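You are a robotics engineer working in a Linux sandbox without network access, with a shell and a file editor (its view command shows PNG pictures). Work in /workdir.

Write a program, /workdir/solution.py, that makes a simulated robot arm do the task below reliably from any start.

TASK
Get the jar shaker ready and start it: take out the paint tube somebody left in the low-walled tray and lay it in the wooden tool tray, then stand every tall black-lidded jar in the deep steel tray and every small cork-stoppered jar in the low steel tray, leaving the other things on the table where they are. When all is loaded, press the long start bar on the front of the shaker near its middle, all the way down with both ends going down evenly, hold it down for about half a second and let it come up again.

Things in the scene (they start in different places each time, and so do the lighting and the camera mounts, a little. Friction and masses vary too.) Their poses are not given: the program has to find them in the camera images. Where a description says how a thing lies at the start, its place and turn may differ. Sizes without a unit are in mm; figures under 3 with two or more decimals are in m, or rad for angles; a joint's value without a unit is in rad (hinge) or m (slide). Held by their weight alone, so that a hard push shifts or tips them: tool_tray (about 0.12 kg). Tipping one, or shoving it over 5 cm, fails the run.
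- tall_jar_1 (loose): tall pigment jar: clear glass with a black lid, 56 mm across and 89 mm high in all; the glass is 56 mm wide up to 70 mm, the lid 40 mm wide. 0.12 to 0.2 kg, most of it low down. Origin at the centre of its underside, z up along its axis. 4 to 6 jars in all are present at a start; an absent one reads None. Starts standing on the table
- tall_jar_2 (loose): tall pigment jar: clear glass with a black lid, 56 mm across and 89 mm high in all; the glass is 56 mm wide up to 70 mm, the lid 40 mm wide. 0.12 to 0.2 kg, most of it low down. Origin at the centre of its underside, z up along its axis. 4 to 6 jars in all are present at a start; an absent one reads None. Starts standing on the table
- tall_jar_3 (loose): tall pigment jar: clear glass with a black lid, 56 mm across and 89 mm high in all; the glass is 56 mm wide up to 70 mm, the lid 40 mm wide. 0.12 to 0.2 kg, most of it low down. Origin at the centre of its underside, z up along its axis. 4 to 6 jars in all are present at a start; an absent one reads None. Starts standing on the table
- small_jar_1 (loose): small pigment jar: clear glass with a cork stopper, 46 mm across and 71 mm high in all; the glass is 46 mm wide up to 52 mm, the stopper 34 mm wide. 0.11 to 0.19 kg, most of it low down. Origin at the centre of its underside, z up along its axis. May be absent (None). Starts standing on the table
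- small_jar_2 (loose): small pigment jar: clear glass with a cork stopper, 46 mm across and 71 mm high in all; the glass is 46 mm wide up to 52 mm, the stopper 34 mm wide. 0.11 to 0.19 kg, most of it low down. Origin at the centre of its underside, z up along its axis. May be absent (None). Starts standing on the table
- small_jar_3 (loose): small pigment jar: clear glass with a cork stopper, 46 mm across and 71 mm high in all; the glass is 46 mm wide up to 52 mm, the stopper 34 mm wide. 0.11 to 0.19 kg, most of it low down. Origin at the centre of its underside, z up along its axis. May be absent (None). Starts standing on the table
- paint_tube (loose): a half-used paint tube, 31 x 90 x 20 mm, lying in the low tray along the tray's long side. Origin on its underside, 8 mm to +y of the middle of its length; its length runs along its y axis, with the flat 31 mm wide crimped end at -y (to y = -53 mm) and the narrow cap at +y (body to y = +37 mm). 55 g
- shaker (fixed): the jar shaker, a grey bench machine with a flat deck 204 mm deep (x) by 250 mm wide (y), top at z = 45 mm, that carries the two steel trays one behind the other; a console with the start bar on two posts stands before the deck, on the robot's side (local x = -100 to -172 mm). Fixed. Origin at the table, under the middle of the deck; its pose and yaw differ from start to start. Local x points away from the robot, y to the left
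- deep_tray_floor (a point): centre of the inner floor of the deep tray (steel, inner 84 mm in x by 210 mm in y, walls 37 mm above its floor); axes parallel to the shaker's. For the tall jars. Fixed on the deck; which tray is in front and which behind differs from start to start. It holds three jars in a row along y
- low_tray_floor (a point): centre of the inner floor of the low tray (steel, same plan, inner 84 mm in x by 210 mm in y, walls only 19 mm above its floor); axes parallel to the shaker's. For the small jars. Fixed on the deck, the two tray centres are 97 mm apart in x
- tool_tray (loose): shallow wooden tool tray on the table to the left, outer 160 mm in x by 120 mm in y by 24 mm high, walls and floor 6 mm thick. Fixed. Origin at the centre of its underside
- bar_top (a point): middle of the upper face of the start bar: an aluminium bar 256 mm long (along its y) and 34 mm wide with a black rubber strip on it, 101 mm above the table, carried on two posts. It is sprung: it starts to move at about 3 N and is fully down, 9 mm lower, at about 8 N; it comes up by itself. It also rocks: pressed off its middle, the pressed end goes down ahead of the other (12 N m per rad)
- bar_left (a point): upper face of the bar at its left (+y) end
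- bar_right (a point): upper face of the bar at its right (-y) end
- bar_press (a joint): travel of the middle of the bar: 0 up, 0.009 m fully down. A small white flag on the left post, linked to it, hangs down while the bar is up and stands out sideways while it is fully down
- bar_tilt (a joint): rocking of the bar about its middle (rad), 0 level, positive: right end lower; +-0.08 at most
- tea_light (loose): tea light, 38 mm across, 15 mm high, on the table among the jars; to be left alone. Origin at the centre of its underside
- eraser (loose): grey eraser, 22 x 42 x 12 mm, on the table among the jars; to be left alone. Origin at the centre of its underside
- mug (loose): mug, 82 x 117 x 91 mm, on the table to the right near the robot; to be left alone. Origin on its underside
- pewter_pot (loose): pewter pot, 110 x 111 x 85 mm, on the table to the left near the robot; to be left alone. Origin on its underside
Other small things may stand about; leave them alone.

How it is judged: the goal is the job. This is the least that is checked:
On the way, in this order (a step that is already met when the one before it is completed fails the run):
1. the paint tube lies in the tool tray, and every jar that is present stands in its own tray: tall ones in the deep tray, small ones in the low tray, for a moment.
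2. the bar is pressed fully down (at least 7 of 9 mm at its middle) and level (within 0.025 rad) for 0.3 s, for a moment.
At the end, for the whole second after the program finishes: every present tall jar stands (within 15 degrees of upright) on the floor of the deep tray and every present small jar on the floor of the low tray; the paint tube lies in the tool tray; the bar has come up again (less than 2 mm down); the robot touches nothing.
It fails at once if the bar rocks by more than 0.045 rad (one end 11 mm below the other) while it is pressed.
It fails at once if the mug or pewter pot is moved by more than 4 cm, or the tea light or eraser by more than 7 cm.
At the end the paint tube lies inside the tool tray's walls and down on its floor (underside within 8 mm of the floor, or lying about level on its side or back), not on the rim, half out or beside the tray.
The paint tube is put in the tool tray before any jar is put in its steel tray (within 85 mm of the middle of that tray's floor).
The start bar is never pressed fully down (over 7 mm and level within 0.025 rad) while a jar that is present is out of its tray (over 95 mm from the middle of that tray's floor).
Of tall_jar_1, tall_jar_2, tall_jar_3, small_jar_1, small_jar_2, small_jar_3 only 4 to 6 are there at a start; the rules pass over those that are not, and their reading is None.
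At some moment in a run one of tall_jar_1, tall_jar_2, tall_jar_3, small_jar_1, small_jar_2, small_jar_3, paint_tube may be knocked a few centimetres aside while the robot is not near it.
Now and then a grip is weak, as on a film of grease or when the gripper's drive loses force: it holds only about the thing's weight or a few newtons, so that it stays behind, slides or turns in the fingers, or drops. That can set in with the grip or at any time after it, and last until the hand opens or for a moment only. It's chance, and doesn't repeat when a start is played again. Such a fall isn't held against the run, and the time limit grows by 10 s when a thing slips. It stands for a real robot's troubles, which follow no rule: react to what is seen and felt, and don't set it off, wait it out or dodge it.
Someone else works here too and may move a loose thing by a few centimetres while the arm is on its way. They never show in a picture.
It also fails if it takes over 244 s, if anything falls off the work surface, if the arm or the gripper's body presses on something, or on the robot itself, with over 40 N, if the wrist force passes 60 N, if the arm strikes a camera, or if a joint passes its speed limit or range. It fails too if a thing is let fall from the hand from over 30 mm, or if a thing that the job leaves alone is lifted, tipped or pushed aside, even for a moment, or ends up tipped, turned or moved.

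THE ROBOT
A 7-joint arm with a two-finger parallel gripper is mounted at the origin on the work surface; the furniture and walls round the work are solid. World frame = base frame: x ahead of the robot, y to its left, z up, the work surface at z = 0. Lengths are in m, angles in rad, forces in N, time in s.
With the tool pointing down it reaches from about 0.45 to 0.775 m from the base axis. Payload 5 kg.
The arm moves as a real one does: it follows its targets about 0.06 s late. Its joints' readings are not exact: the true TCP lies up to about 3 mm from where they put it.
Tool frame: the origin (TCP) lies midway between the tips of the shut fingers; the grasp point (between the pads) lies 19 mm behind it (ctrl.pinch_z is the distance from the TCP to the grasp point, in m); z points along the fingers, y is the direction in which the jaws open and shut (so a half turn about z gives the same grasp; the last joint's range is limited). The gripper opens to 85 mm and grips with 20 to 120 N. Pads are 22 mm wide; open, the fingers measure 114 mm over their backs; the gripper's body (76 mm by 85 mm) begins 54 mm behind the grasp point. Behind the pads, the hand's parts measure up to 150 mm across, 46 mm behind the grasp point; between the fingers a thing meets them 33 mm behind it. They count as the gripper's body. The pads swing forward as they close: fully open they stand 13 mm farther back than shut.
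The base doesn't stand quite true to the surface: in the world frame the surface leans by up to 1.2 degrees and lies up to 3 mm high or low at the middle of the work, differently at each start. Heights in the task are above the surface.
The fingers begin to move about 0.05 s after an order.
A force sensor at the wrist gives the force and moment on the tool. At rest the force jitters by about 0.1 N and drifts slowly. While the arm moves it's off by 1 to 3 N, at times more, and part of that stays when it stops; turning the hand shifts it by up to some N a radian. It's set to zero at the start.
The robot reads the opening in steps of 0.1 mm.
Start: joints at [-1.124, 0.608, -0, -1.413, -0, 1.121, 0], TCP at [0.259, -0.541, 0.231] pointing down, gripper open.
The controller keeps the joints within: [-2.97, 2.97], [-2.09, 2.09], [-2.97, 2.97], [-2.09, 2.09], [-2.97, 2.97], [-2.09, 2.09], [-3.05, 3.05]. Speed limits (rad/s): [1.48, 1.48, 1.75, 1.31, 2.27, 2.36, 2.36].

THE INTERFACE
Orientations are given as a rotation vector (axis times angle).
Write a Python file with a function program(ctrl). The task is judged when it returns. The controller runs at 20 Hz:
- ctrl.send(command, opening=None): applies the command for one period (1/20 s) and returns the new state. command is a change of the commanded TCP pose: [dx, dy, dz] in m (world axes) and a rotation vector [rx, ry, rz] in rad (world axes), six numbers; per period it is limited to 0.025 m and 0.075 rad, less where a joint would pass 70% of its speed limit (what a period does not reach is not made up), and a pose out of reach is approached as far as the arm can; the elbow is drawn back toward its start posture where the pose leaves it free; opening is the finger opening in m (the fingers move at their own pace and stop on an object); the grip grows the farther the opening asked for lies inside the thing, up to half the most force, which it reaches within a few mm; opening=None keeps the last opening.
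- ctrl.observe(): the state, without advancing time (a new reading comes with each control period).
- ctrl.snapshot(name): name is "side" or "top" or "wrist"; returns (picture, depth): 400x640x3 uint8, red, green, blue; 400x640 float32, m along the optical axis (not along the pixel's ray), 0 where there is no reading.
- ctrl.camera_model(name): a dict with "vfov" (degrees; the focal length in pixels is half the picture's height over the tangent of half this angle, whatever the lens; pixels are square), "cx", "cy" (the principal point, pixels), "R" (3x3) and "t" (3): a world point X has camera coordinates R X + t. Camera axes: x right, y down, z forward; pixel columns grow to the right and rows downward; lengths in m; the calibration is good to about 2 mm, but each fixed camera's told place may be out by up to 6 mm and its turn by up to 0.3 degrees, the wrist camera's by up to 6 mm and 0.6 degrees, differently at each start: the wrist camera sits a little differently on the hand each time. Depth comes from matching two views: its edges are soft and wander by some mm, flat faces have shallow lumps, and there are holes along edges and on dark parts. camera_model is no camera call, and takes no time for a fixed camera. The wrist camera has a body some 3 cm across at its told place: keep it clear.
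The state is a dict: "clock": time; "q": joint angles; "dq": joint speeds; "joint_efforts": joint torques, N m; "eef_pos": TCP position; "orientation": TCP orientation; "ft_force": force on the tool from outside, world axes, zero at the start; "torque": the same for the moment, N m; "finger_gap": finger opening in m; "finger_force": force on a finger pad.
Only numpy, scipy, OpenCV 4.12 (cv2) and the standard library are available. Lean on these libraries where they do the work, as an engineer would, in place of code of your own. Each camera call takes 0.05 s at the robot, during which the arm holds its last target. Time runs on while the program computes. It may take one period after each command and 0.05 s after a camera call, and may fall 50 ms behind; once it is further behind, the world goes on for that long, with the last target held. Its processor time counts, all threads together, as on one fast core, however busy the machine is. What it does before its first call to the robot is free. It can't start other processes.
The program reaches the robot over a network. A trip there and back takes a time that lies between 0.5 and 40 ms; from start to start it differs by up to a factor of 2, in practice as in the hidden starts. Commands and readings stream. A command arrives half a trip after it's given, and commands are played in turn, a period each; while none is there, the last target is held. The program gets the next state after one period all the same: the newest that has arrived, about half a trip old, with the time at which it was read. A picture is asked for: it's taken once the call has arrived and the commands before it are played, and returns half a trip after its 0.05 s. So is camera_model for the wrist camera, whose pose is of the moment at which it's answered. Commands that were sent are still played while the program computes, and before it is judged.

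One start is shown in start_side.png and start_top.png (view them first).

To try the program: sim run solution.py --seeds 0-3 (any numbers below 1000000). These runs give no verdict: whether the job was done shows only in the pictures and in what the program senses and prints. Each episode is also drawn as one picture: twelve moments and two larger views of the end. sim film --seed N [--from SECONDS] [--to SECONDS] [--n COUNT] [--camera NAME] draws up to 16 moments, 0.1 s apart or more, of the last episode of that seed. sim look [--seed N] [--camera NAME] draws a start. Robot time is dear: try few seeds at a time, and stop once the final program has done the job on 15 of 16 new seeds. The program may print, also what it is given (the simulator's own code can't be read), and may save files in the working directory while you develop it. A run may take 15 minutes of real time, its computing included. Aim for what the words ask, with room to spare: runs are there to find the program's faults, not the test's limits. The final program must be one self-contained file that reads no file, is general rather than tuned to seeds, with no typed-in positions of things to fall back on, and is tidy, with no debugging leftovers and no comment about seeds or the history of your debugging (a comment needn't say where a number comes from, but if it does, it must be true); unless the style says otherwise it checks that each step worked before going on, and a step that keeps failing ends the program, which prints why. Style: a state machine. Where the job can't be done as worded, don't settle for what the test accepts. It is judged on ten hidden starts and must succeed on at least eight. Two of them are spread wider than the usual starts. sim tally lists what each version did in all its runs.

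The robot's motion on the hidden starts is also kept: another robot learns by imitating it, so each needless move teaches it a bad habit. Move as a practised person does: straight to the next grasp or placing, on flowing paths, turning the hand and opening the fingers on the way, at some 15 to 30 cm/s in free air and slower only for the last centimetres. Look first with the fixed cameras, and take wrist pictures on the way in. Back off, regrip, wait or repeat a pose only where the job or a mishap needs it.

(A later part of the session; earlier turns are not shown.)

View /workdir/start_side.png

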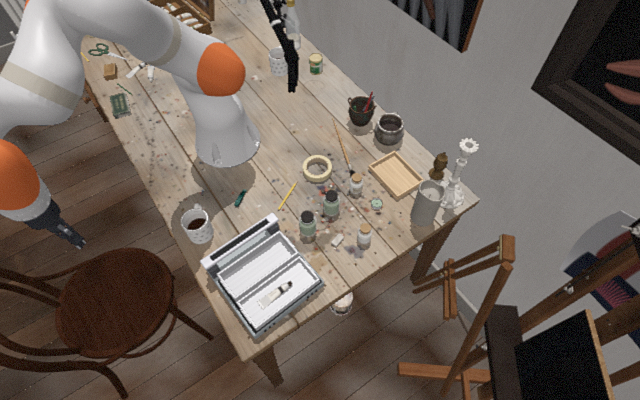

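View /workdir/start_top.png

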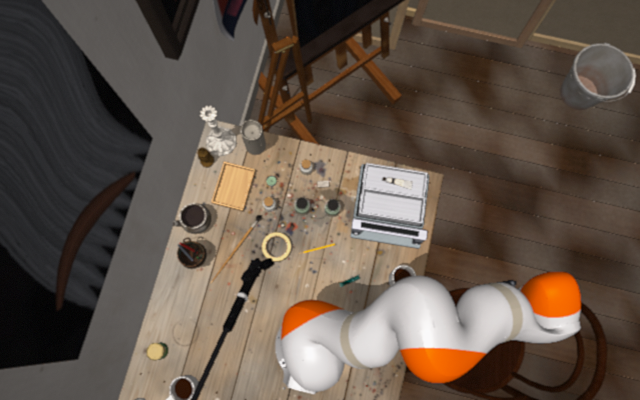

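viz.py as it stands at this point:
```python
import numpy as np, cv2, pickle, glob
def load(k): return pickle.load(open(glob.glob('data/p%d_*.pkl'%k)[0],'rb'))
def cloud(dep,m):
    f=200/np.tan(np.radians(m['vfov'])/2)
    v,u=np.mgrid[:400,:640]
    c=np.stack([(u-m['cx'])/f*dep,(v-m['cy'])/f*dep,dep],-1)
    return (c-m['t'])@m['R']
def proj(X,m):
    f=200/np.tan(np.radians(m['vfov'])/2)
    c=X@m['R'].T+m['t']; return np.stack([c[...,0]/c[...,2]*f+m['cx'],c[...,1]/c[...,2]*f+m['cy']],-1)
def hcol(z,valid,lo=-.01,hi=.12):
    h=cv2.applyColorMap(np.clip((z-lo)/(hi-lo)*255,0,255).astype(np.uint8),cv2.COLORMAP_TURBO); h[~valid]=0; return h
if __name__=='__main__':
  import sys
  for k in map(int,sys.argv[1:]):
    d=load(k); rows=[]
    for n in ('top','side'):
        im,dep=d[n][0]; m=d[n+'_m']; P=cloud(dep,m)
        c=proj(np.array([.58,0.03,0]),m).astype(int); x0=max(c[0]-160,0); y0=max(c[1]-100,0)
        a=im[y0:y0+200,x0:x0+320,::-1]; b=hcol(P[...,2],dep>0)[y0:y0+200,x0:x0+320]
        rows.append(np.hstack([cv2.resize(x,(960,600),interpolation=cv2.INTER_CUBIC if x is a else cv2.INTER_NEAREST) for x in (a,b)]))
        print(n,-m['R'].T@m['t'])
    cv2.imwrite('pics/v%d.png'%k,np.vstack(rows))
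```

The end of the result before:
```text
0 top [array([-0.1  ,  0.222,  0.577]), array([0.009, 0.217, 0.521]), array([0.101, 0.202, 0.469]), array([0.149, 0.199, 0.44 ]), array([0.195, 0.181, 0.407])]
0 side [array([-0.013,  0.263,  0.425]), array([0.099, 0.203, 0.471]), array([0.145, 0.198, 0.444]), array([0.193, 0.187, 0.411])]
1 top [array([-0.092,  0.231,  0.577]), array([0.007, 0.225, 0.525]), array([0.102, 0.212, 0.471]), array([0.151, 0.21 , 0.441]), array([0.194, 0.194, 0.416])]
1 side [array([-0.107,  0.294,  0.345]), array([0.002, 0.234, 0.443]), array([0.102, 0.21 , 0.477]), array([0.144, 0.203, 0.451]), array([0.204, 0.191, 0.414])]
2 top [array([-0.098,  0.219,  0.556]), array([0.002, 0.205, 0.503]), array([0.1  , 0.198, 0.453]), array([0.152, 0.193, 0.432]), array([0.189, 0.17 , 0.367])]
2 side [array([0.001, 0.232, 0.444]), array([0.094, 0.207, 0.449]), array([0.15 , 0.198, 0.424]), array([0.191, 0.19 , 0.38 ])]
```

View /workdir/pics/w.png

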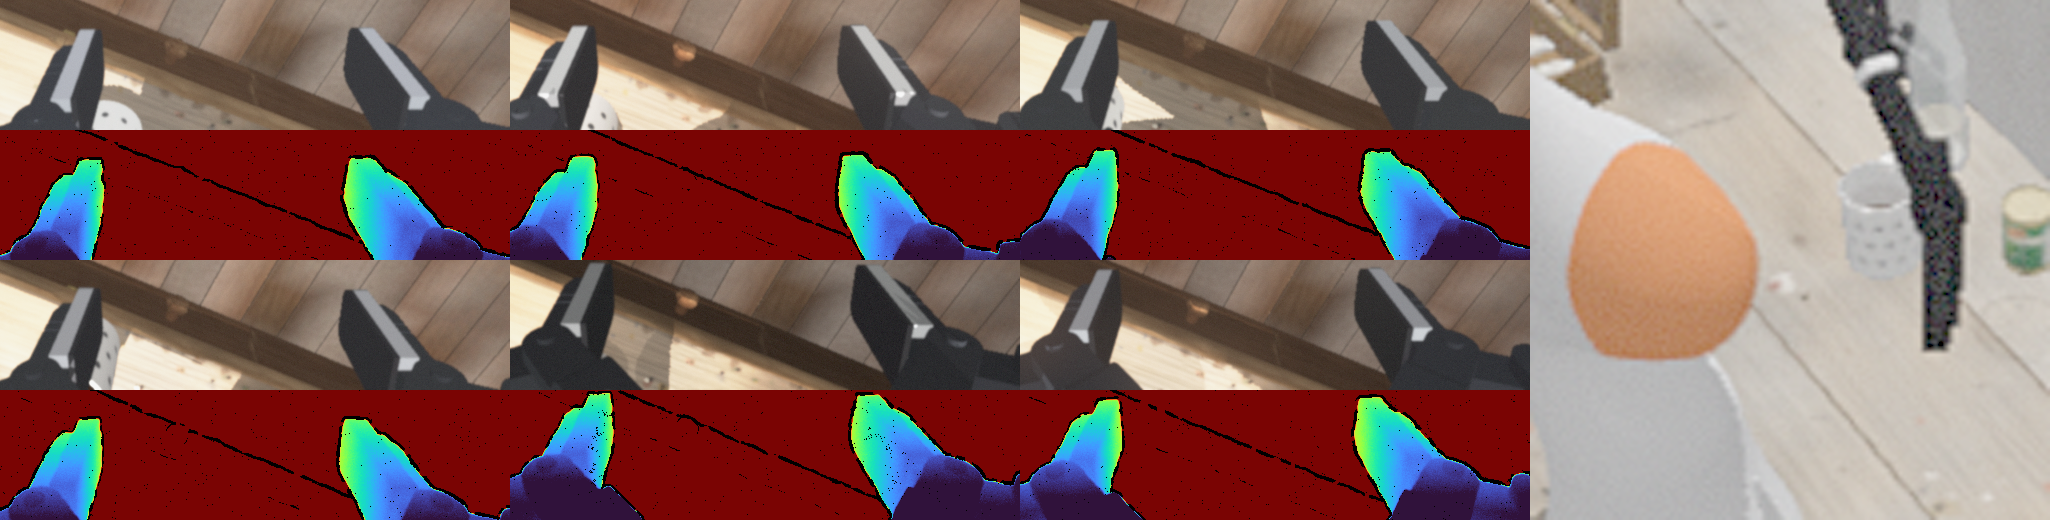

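```bash
cd /workdir; cat > t2.py <<'E'
from viz import *
from scipy.spatial.transform import Rotation as Ro
np.set_printoptions(precision=1,suppress=True,linewidth=150)
ims=[];A=[]
for k in range(10):
    d=load(k);R=Ro.from_rotvec(d['s']['orientation']).as_matrix()
    for im,dep in d['wrist'][:1]:
        P=(cloud(dep,d['wrist_m'])-d['s']['eef_pos'])@R*1000
        Q=P[(dep>0)&(dep<.2)]
        o=[]
        for s in (1,-1):
            q=Q[Q[:,1]*s>0]; 
            tip=np.percentile(q[q[:,2]>-45,2],98)
            q=q[(q[:,2]>tip-28)&(q[:,2]<tip-6)]
            xf=np.percentile(q[:,0],85); 
            yi=np.median(q[(q[:,0]<xf-5)&(q[:,0]>xf-17)&(q[:,1]*s<np.percentile(q[:,1]*s,20)+4),1])
            o+=[xf,yi,tip]
        print(k,np.array(o),o[1]-o[4]);A.append(o)
    if k<4:
        I=np.zeros((400,1300,3),np.uint8)
        for p in Q:
            cv2.circle(I,(int(400+p[1]*5),int(350+p[2]*5)),0,(255,255,255))
            cv2.circle(I,(int(1000+p[0]*5),int(350+p[2]*5)),0,(255,255,255) if p[1]>0 else (0,255,0))
        I[350]=100;I[:,400]=100;I[:,1000]=100
        ims.append(I)
print(np.mean(A,0),np.std(A,0))
cv2.imwrite('pics/w.png',np.vstack(ims[:3]))
E
python3 t2.py
```

View /workdir/pics/w.png

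```text
0 [  8.6  44.8 -11.1   8.6 -40.9  -5.9] 85.65231413989358
1 [  9.5  38.8  -8.7   9.1 -46.7   0.8] 85.52789775251155
2 [ 11.8  43.   -7.2  12.1 -42.5  -7.3] 85.45183531836246
3 [  7.2  43.4  -7.1   7.6 -41.7  -1.6] 85.1815273465624
4 [ 15.4  44.   -5.2  15.9 -41.3   0.5] 85.30031631427714
5 [ 13.1  42.7  -4.1  12.4 -42.6   2.4] 85.3086376172067
6 [ 12.1  44.6 -10.5  12.  -40.8  -8.2] 85.39078767722614
7 [ 12.   41.1  -9.1  11.4 -44.4  -0.1] 85.48239974726596
8 [ 10.2  40.4 -12.3  10.6 -44.9  -4.6] 85.32239901798035
9 [ 11.6  45.3  -7.2  11.6 -40.3  -6.5] 85.54226269560033
[ 11.1  42.8  -8.2  11.1 -42.6  -3. ] [2.2 2.  2.5 2.2 2.  3.7]
```

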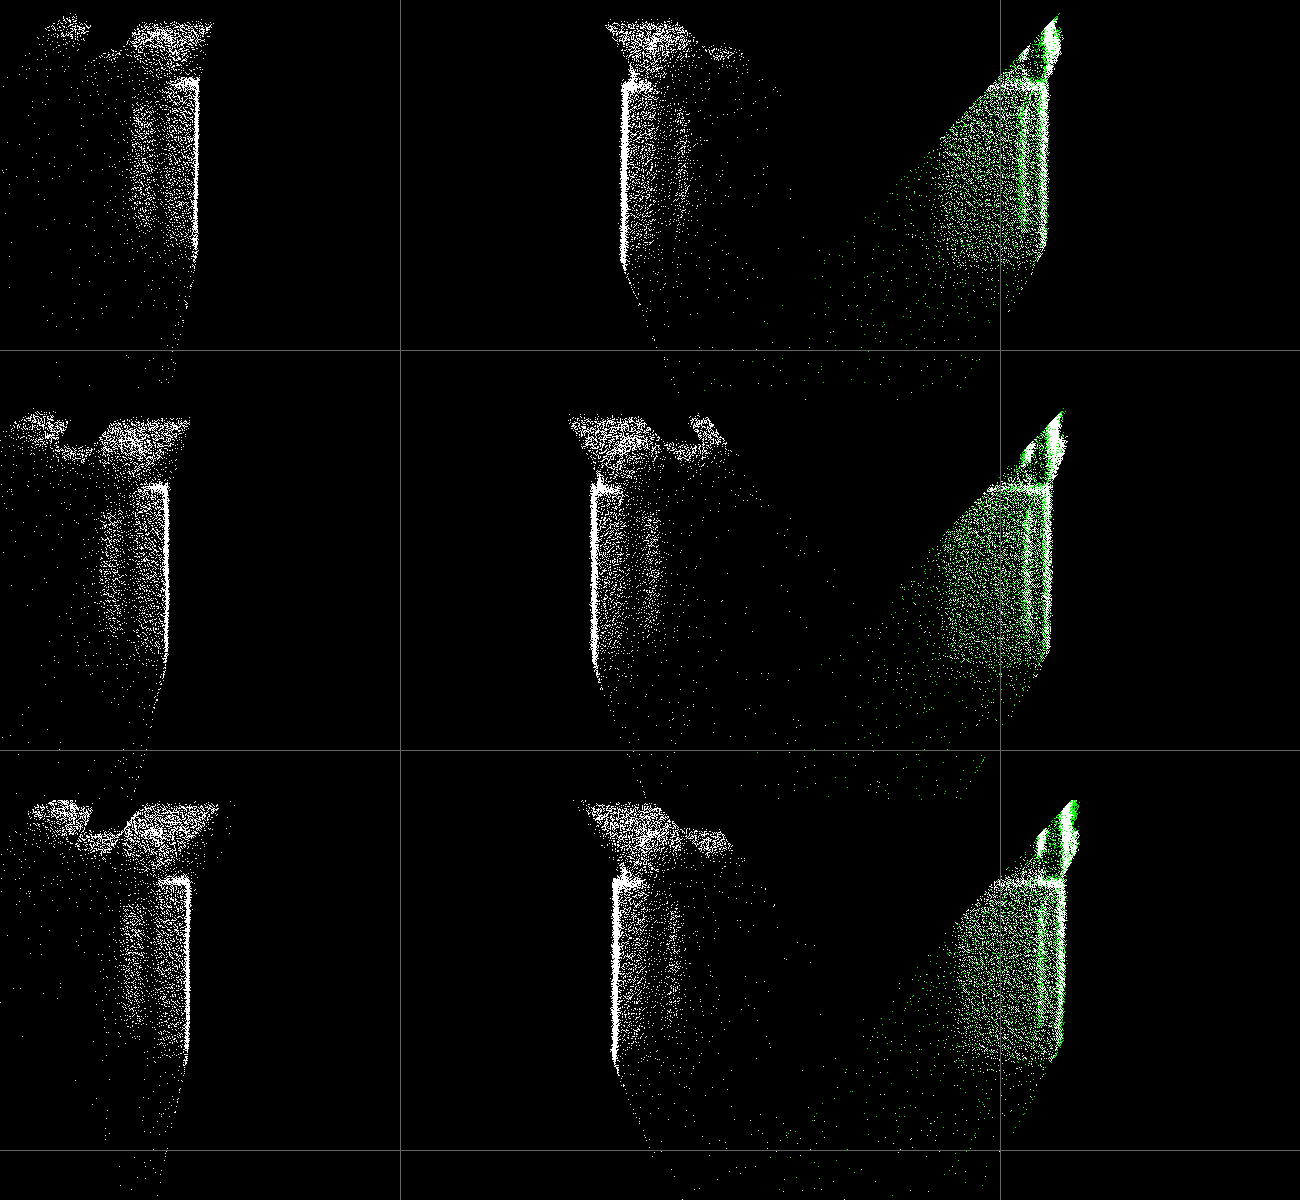

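```bash
cd /workdir; cat > probe2.py <<'E'
import numpy as np, pickle, time, os
from scipy.spatial.transform import Rotation as Ro
def down(a): return Ro.from_euler('z',a)*Ro.from_euler('x',np.pi)
def program(ctrl):
    L=[];S=[]
    s=ctrl.observe(); cur=[s['eef_pos'].copy(),Ro.from_rotvec(s['orientation'])]
    def snap(n,model=True):
        a=ctrl.observe(); im,dep=ctrl.snapshot(n); b=ctrl.observe()
        m=ctrl.camera_model(n) if model else None; c=ctrl.observe()
        S.append(dict(n=n,im=im,dep=dep,m=m,a=a,b=b,c=c,k=len(L)))
    def go(p,a,T,snaps=(),op=None):
        p=np.array(p);p0,R0=cur; w=(down(a)*R0.inv()).as_rotvec();N=int(T*20);u0=0
        for i in range(1,N+1):
            t=i/N;u=t*t*(3-2*t)
            s=ctrl.send(np.r_[(p-p0)*(u-u0),w*(u-u0)],op);u0=u
            L.append((p0+(p-p0)*u,s))
            if i in snaps: snap('wrist',False)
        cur[:]=p,down(a)
    for n in ('top','side','wrist'): snap(n)
    go([.56,-.15,.23],-np.pi/2,2.6); go([.56,-.15,.23],-np.pi/2,.3); snap('wrist')
    go([.56,-.10,.17],-np.pi/2,1.,(10,)); go([.56,-.10,.17],-np.pi/2,.3); snap('wrist');snap('top');snap('side')
    go([.55,.17,.17],-np.pi/2,1.6,(16,)); go([.55,.17,.17],-np.pi/2,.3,op=.04); snap('wrist')
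    go([.43,.43,.17],-.5,2.); go([.43,.43,.17],-.5,.3); snap('wrist');snap('top');snap('side')
    pickle.dump((L,S),open('data/f_%d.pkl'%(time.time()*1000%1e7),'wb'))
E
sim run probe2.py --seeds 0-1; ls data pics
```

```text
seed 0: ran (10.77 s)
  peaks (forces smoothed over 0.04 s; joint_speed as a share of its limit): {'wrist_N': 6.57, 'joint_speed': 0.34}
seed 1: ran (10.61 s)
  peaks (forces smoothed over 0.04 s; joint_speed as a share of its limit): {'wrist_N': 6.37, 'joint_speed': 0.34}
seed 0 drawn, picture: /workdir/pics/film_12_0.png
seed 1 drawn, picture: /workdir/pics/film_12_1.png
2 run
data:
f_4185527.pkl
f_4185722.pkl
p0_79831.pkl
p1_79884.pkl
p2_209.pkl
p3_457.pkl
p4_1219.pkl
p5_1344.pkl
p6_7809.pkl
p7_8941.pkl
p8_9414.pkl
p9_9604.pkl

pics:
film_12_0.png
film_12_1.png
o.png
o2.png
v0.png
v1.png
v2.png
v3.png
v4.png
v5.png
v6.png
v7.png
v8.png
v9.png
w.png
```

```bash
cd /workdir; cat > t3.py <<'E'
from viz import *
np.set_printoptions(precision=3,suppress=True,linewidth=170)
for j,f in enumerate(sorted(glob.glob('data/f_*'))):
    L,S=pickle.load(open(f,'rb'))
    if j==0:
      for i,(c,s) in enumerate(L):
        if i%5==0 or 62<i<73: print(i,round(s['clock'],3),c,(s['eef_pos']-c)*1000,s['q'],s['ft_force'].round(1),round(s['finger_gap'],4))
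    for s in S: print(s['n'],s['k'],s['a']['clock'],s['b']['clock'],s['c']['clock'])
    W=[s for s in S if s['n']=='wrist' and s['m']][1:]
    cv2.imwrite('pics/w%d.png'%j,np.vstack([np.hstack([s['im'][...,::-1],hcol(cloud(s['dep'],s['m'])[...,2],s['dep']>0)]) for s in W]))
E
python3 t3.py
```

View /workdir/pics/w0.png

View /workdir/pics/film_12_1.png

```text
0 0.275 [ 0.26  -0.541  0.231] [-0.316 -0.42   0.   ] [-1.124  0.608 -0.    -1.413 -0.     1.121  0.   ] [-0.  -0.2  0.1] 0.0854
5 0.525 [ 0.27  -0.527  0.231] [-4.881 -6.279 -0.005] [-1.108  0.598 -0.    -1.43   0.     1.114  0.025] [-0.6 -0.5 -1.3] 0.0854
10 0.775 [ 0.294 -0.496  0.231] [ -8.503 -11.051   0.028] [-1.057  0.569 -0.001 -1.478  0.     1.095  0.105] [-1.9 -0.1  0.9] 0.0854
15 1.025 [ 0.327 -0.453  0.231] [-11.129 -14.522   0.049] [-0.976  0.532  0.    -1.538 -0.     1.071  0.232] [ 1.8  0.7 -0.1] 0.0854
20 1.275 [ 0.367 -0.401  0.231] [-12.766 -16.695   0.066] [-0.871  0.498  0.004 -1.593 -0.002  1.051  0.398] [-0.9 -0.2 -0. ] 0.0854
25 1.525 [ 0.41  -0.346  0.231] [-13.424 -17.568   0.076] [-0.749  0.477  0.01  -1.626 -0.005  1.038  0.59 ] [-0.8  0.9  0.4] 0.0854
30 1.775 [ 0.452 -0.29   0.23 ] [-13.099 -17.127   0.074] [-0.623  0.474  0.017 -1.631 -0.009  1.036  0.789] [-0.4  1.5 -0.8] 0.0854
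35 2.025 [ 0.492 -0.238  0.23 ] [-11.771 -15.393   0.068] [-0.503  0.489  0.023 -1.608 -0.012  1.044  0.976] [ 1.4  0.5 -0.8] 0.0854
40 2.275 [ 0.525 -0.195  0.23 ] [ -9.457 -12.335   0.047] [-0.401  0.516  0.025 -1.566 -0.014  1.059  1.133] [1.4 1.  0.5] 0.0854
45 2.525 [ 0.549 -0.164  0.23 ] [-6.148 -7.979  0.023] [-0.325  0.544  0.025 -1.521 -0.015  1.076  1.248] [-0.4 -0.1 -0. ] 0.0854
50 2.775 [ 0.56 -0.15  0.23] [-1.839 -2.325 -0.013] [-0.283  0.563  0.023 -1.491 -0.014  1.088  1.31 ] [ 1.3  0.8 -1.1] 0.0854
55 3.025 [ 0.56 -0.15  0.23] [ 0.008  0.03  -0.011] [-0.276  0.566  0.021 -1.486 -0.013  1.09   1.318] [ 0.4 -0.2 -0. ] 0.0854
60 3.375 [ 0.56  -0.147  0.226] [ 0.04  -2.246  2.651] [-0.274  0.567  0.019 -1.488 -0.012  1.087  1.319] [ 0.  -1.1  0.2] 0.0854
63 3.525 [ 0.56  -0.139  0.217] [ 0.041 -4.481  5.347] [-0.264  0.571  0.019 -1.499 -0.012  1.071  1.328] [ 0.8 -0.3 -0.3] 0.0854
64 3.575 [ 0.56  -0.136  0.213] [ 0.05  -4.963  5.96 ] [-0.26   0.573  0.019 -1.505 -0.012  1.063  1.333] [ 0.5 -0.8  0. ] 0.0854
65 3.625 [ 0.56  -0.132  0.209] [ 0.039 -5.386  6.43 ] [-0.255  0.576  0.02  -1.511 -0.012  1.054  1.339] [-0.2 -0.9 -1.1] 0.0854
66 3.675 [ 0.56  -0.129  0.204] [ 0.037 -5.648  6.757] [-0.249  0.579  0.02  -1.517 -0.013  1.045  1.345] [-0.5 -0.6  0.1] 0.0854
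67 3.725 [ 0.56  -0.125  0.2  ] [ 0.026 -5.806  6.941] [-0.243  0.583  0.02  -1.524 -0.013  1.035  1.351] [-0.6 -0.4  0.1] 0.0854
68 3.858 [ 0.56  -0.121  0.196] [-0.131 -3.415  4.257] [-0.234  0.589  0.021 -1.535 -0.013  1.019  1.361] [ 0.1 -0.9  1. ] 0.0854
69 3.908 [ 0.56  -0.118  0.191] [ 0.071 -5.63   6.635] [-0.231  0.591  0.02  -1.538 -0.014  1.013  1.364] [ 1.2 -1.8  1.4] 0.0854
70 3.958 [ 0.56  -0.114  0.187] [ 0.109 -5.751  6.802] [-0.225  0.595  0.021 -1.543 -0.014  1.003  1.37 ] [ 0.   0.3 -0.1] 0.0854
71 4.008 [ 0.56  -0.111  0.183] [ 0.039 -5.331  6.366] [-0.219  0.599  0.021 -1.549 -0.014  0.994  1.377] [ 0.2  0.9 -0.3] 0.0854
72 4.058 [ 0.56  -0.108  0.179] [-0.001 -4.835  5.803] [-0.213  0.603  0.021 -1.555 -0.014  0.984  1.383] [ 0.5 -0.1  0.6] 0.0854
75 4.208 [ 0.56  -0.101  0.172] [-0.046 -2.842  3.396] [-0.199  0.613  0.021 -1.567 -0.015  0.961  1.397] [ 1.   0.  -0.2] 0.0854
80 4.458 [ 0.56 -0.1   0.17] [-0.027  0.057 -0.048] [-0.19   0.619  0.02  -1.573 -0.014  0.95   1.404] [ 0.2 -0.2 -0.5] 0.0854
85 4.95 [ 0.56  -0.097  0.17 ] [ 0.089 -2.674 -0.004] [-0.189  0.619  0.018 -1.574 -0.013  0.95   1.404] [ 0.4 -0.9 -0.5] 0.0854
90 5.2 [ 0.559 -0.067  0.17 ] [  0.439 -12.299  -0.017] [-0.154  0.611  0.019 -1.587 -0.014  0.944  1.441] [ 0.4 -2.3 -0.9] 0.0854
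95 5.45 [ 0.557 -0.015  0.17 ] [  0.698 -17.911   0.   ] [-0.075  0.599  0.024 -1.608 -0.017  0.935  1.525] [-0.3 -0.7  0.4] 0.0854
100 5.775 [0.555 0.048 0.17 ] [  0.407 -11.729   0.008] [ 0.041  0.594  0.032 -1.616 -0.022  0.932  1.65 ] [ 0.1 -1.6  0.2] 0.0854
105 6.025 [0.552 0.107 0.17 ] [  0.702 -17.641   0.013] [ 0.134  0.602  0.037 -1.602 -0.026  0.938  1.751] [0.3 0.8 1.1] 0.0854
110 6.275 [0.551 0.152 0.17 ] [  0.434 -11.685   0.   ] [ 0.221  0.619  0.04  -1.574 -0.029  0.95   1.842] [-0.9  0.4 -0. ] 0.0854
115 6.525 [0.55 0.17 0.17] [ 0.028 -1.898 -0.012] [ 0.268  0.631  0.04  -1.552 -0.029  0.959  1.888] [-0.2  0.2 -0.3] 0.0854
120 6.775 [0.55 0.17 0.17] [-0.007  0.016 -0.007] [ 0.274  0.632  0.037 -1.55  -0.027  0.96   1.89 ] [ 0.2 -0.2 -0.1] 0.0627
125 7.125 [0.547 0.177 0.17 ] [ 2.038 -4.433 -0.005] [ 0.28   0.631  0.037 -1.551 -0.027  0.959  1.883] [ 0.2 -0.4  0.7] 0.0401
130 7.375 [0.535 0.204 0.17 ] [ 4.567 -9.88  -0.004] [ 0.306  0.627  0.056 -1.56  -0.04   0.956  1.847] [ 1.1 -0.3 -0.1] 0.0401
135 7.625 [0.516 0.243 0.17 ] [  6.214 -13.398   0.004] [ 0.352  0.624  0.089 -1.567 -0.064  0.954  1.786] [-0.5 -0.1 -1.5] 0.0401
140 7.875 [0.494 0.29  0.17 ] [  6.98  -15.034   0.004] [ 0.412  0.628  0.129 -1.562 -0.093  0.957  1.707] [0.3 1.4 0.9] 0.0401
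145 8.125 [0.472 0.338 0.17 ] [  6.857 -14.764   0.008] [ 0.478  0.643  0.168 -1.541 -0.122  0.968  1.621] [-1.6  0.3  0.7] 0.0401
150 8.375 [0.452 0.382 0.17 ] [  5.841 -12.611   0.003] [ 0.543  0.665  0.2   -1.506 -0.148  0.985  1.534] [-1.3 -1.2 -0.1] 0.0401
155 8.625 [0.437 0.414 0.17 ] [ 3.946 -8.562 -0.003] [ 0.599  0.689  0.218 -1.467 -0.164  1.004  1.458] [-0.8 -1.3 -1. ] 0.0401
160 8.875 [0.43 0.43 0.17] [ 1.177 -2.629 -0.016] [ 0.638  0.704  0.219 -1.44  -0.166  1.016  1.407] [-1.2  0.6 -0.9] 0.0401
165 9.125 [0.43 0.43 0.17] [-0.024  0.022 -0.012] [ 0.654  0.705  0.202 -1.435 -0.154  1.017  1.39 ] [-1.  -0.3  0.2] 0.0401
top 0 0.0 0.0667 0.0667
side 0 0.0667 0.1333 0.1333
wrist 0 0.1333 0.2083 0.225
wrist 58 3.125 3.2083 3.225
wrist 68 3.725 3.8083 3.8083
wrist 84 4.6083 4.6833 4.7083
top 84 4.7083 4.775 4.775
side 84 4.775 4.85 4.85
wrist 100 5.65 5.725 5.725
wrist 122 6.825 6.9083 6.925
wrist 168 9.225 9.3083 9.325
top 168 9.325 9.4 9.4
side 168 9.4 9.4667 9.4667
top 0 0.0 0.0583 0.0583
side 0 0.0583 0.1167 0.1167
wrist 0 0.1167 0.1833 0.2
wrist 58 3.1 3.1667 3.175
wrist 68 3.675 3.7417 3.7417
wrist 84 4.5417 4.6083 4.625
top 84 4.625 4.6833 4.6833
side 84 4.6833 4.75 4.75
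wrist 100 5.55 5.6167 5.6167
wrist 122 6.7167 6.7833 6.7917
wrist 168 9.0917 9.1583 9.175
top 168 9.175 9.2417 9.2417
side 168 9.2417 9.3 9.3
```

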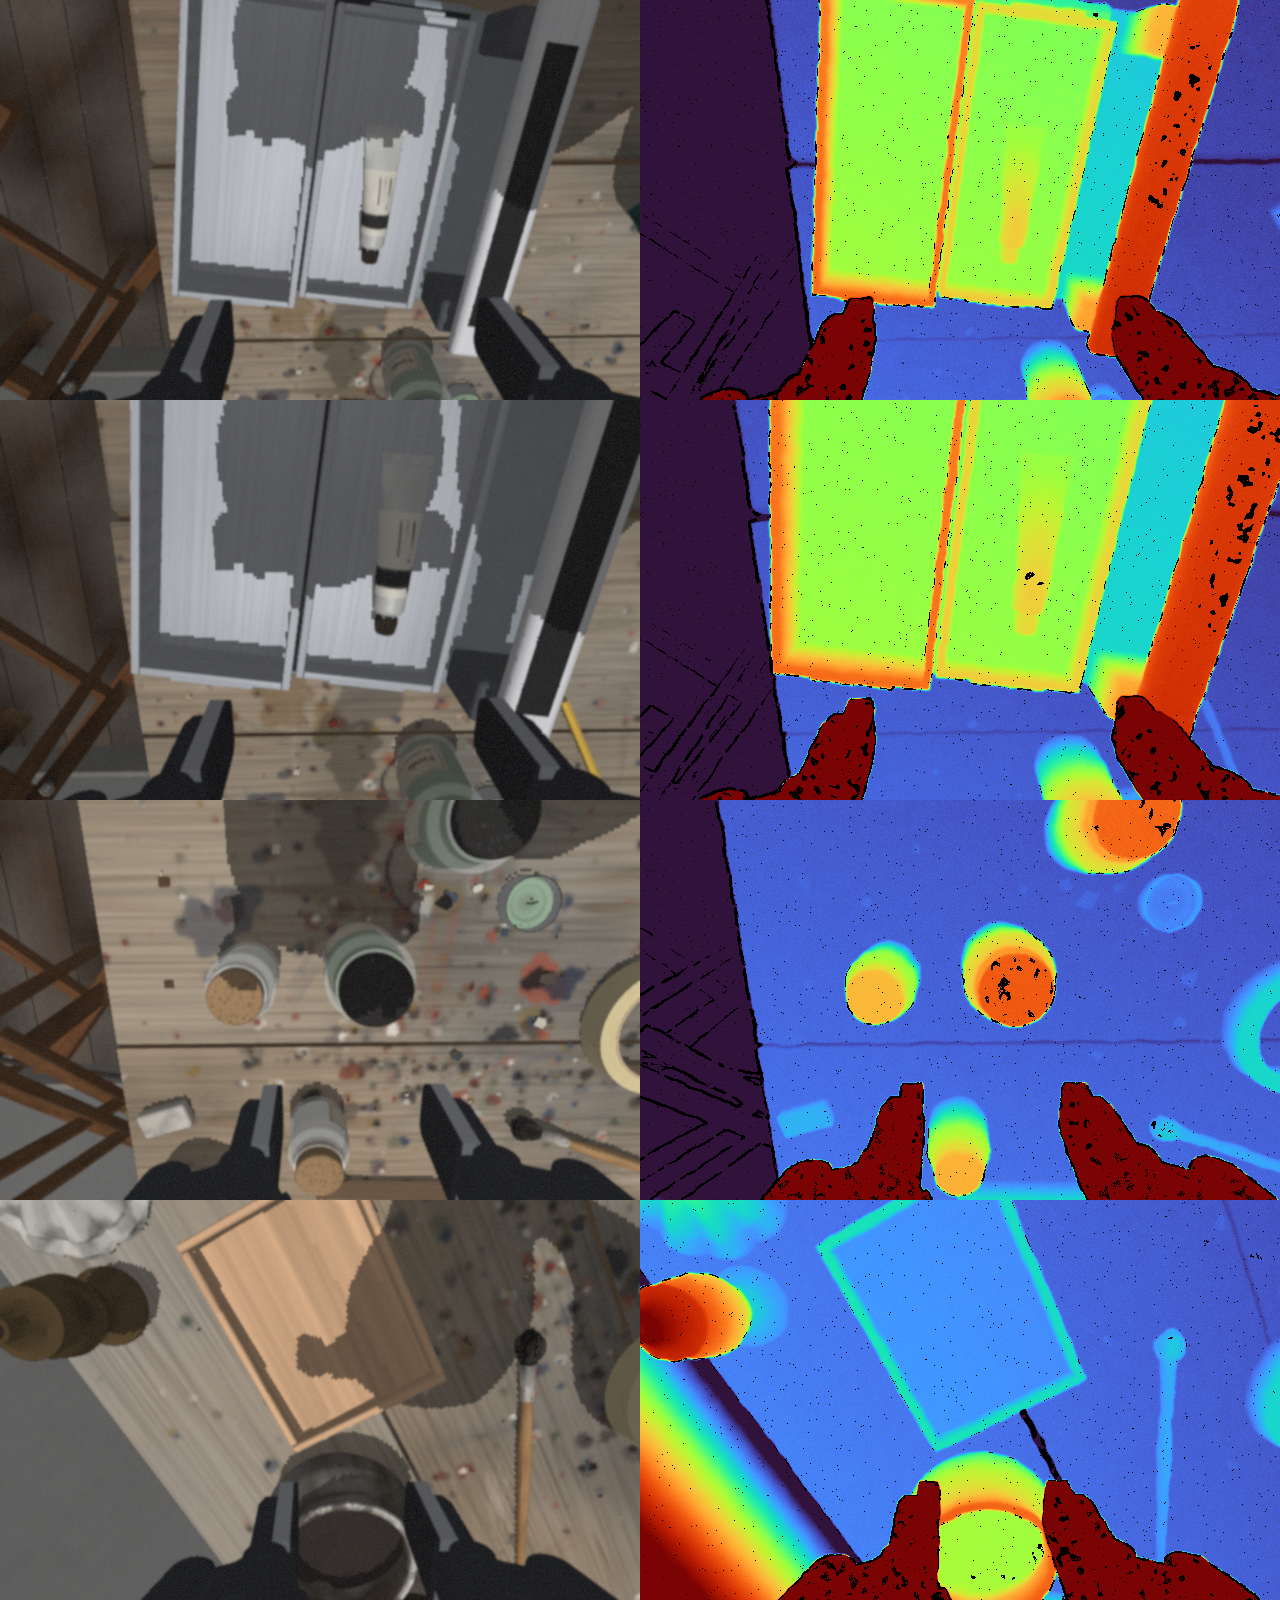

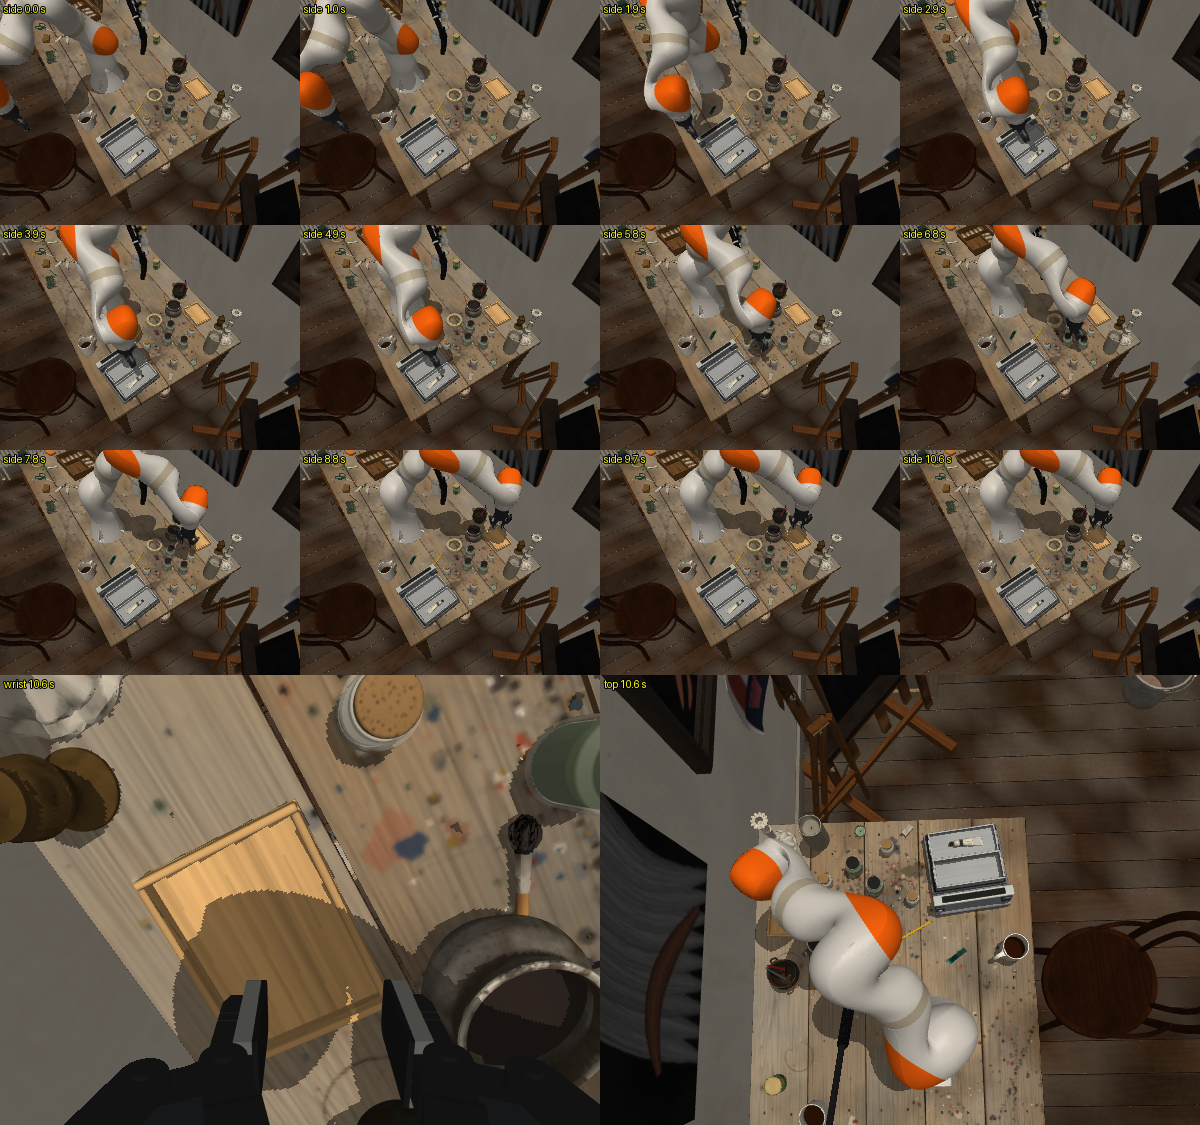

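```bash
cd /workdir; cat > t4.py <<'E'
from viz import *
from scipy.spatial.transform import Rotation as Ro
np.set_printoptions(precision=1,suppress=True,linewidth=170)
def mode(v,w=1.):
    h,e=np.histogram(v,np.arange(v.min(),v.max()+.5,.25));h=np.convolve(h,np.ones(5),'same');c=e[h.argmax()]
    for _ in range(3): c=v[abs(v-c)<w].mean()
    return c
def cal(dep,m,s):
    R=Ro.from_rotvec(s['orientation']).as_matrix()
    Q=((cloud(dep,m)-s['eef_pos'])@R*1000)[(dep>0)&(dep<.2)]
    q=Q[(Q[:,2]>-42)&(Q[:,2]<-24)]
    y=(mode(q[q[:,1]>0,1])+mode(q[q[:,1]<0,1]))/2
    q=q[(abs(q[:,1]-y)>44)&(abs(q[:,1]-y)<48)];x=mode(q[:,0])
    q=Q[(abs(Q[:,1]-y)>44)&(abs(Q[:,1]-y)<48)&(Q[:,0]<x-1.5)&(Q[:,0]>x-6)&(Q[:,2]<-40)&(Q[:,2]>-62)]
    return np.array([x,y,mode(q[:,2])]),len(q)
A=[]
for k in range(10):
    d=load(k);print(k,[cal(w[1],d['wrist_m'],d['s']) for w in d['wrist']]);A.append(cal(d['wrist'][0][1],d['wrist_m'],d['s'])[0])
print(np.mean(A,0))
out=[]
for j,f in enumerate(sorted(glob.glob('data/f_*'))):
    L,S=pickle.load(open(f,'rb'))
    W=[s for s in S if s['n']=='wrist' and s['m']]
    c=cal(W[0]['dep'],W[0]['m'],W[0]['c'])[0];off=(np.array([11,0,-50.5])-c)/1000;print(off*1000)
    for s in W[1:]:
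        R=Ro.from_rotvec(s['c']['orientation']).as_matrix()
        P=(cloud(s['dep'],s['m'])+R@off)[s['dep']>0];s['P']=P
        T=P[(abs(P[:,2])<.012)&(P[:,0]<.7)]
        for _ in range(4):
            co=np.linalg.lstsq(np.c_[T[:,:2]-[.55,0],np.ones(len(T))],T[:,2],rcond=None)[0];r=T[:,2]-np.c_[T[:,:2]-[.55,0],np.ones(len(T))]@co;T=T[abs(r)<2.5*r.std()]
        print(co*1000,r.std()*1000);s['co']=co
    P=W[1]['P'];co=W[1]['co'];h=P[:,2]-np.c_[P[:,:2]-[.55,0],np.ones(len(P))]@co
    B=P[(abs(h-.101)<.004)&(P[:,1]<0)&(P[:,0]<.5)];(cx,cy),(a,b),an=cv2.minAreaRect((B[:,:2]*1000).astype(np.float32));print(cx,cy,a,b,an)
    an=np.radians((an+45)%90-45);Rz=np.array([[np.cos(an),-np.sin(an)],[np.sin(an),np.cos(an)]])
    Q=np.c_[(P[:,:2]*1000-[cx,cy])@Rz,h*1000]
    I=np.zeros((800,1800,3),np.uint8)
    for g in range(-50,300,10): I[:400,int(200+g*5)%1800]=40 if g%50 else 90
    for g in range(-150,150,10): I[400:,int(900+g*5)]=40 if g%50 else 90
    for g in range(0,110,10): I[380-g*3]=I[780-g*3]=40 if g%50 else 90
    for p in Q[(abs(Q[:,1])<70)]: cv2.circle(I,(int(200+p[0]*5),int(380-p[2]*3)),0,(255,255,255))
    for lo,hi,col in ((55,120,(255,255,255)),(155,215,(0,255,0)),(-12,12,(0,0,255))):
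      for p in Q[(Q[:,0]>lo)&(Q[:,0]<hi)]: cv2.circle(I,(int(900+p[1]*5),int(780-p[2]*3)),0,col)
    out.append(I)
cv2.imwrite('pics/w.png',np.vstack(out))
E
python3 t4.py
```

View /workdir/pics/w.png

```text
0 [(array([  8.7,   2. , -53.1]), 370), (array([  8.8,   2. , -53. ]), 363)]
1 [(array([  9.4,  -3.9, -52.3]), 312), (array([  9.5,  -4. , -52.2]), 309)]
2 [(array([ 12.2,   0.3, -53.6]), 379), (array([ 12.2,   0.3, -53.6]), 368)]
3 [(array([  7.5,   0.8, -51.1]), 321), (array([  7.5,   0.8, -51.1]), 289)]
4 [(array([ 15.9,   1.4, -48.5]), 272), (array([ 15.8,   1.4, -48.7]), 265)]
5 [(array([ 12.9,   0. , -46.5]), 260), (array([ 13. ,   0. , -46.6]), 260)]
6 [(array([ 12.1,   1.9, -55.7]), 390), (array([ 12. ,   1.9, -55.6]), 382)]
7 [(array([ 11.8,  -1.7, -52.8]), 343), (array([ 11.8,  -1.7, -52.7]), 351)]
8 [(array([ 10.5,  -2.3, -52.9]), 322), (array([ 10.5,  -2.3, -53. ]), 333)]
9 [(array([ 11.7,   2.4, -53. ]), 377), (array([ 11.7,   2.4, -52.8]), 369)]
[ 11.3   0.1 -51.9]
[ 2.3 -2.   2.6]
[10.  13.1  0.8] 0.793812663020404
[ 9.3 16.1  0.4] 0.6763537780194676
[ 7.7 16.4 -0.9] 0.6991622283507466
[ 6.7 21.3 -2.6] 2.227241374550513
437.10382080078125 -146.63104248046875 253.73171997070312 35.599464416503906 82.7593002319336
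[1.5 4.  1.7]
[-12.1   1.9  -2.2] 0.8071753691275799
[-12.3   2.8  -2.5] 0.7101217927645419
[-14.4   4.7  -4.1] 0.7214618914322238
[-24.   16.   -9.8] 2.8074301187369413
440.1653137207031 -128.08177185058594 78.17024993896484 264.9562072753906 14.528392791748047
```

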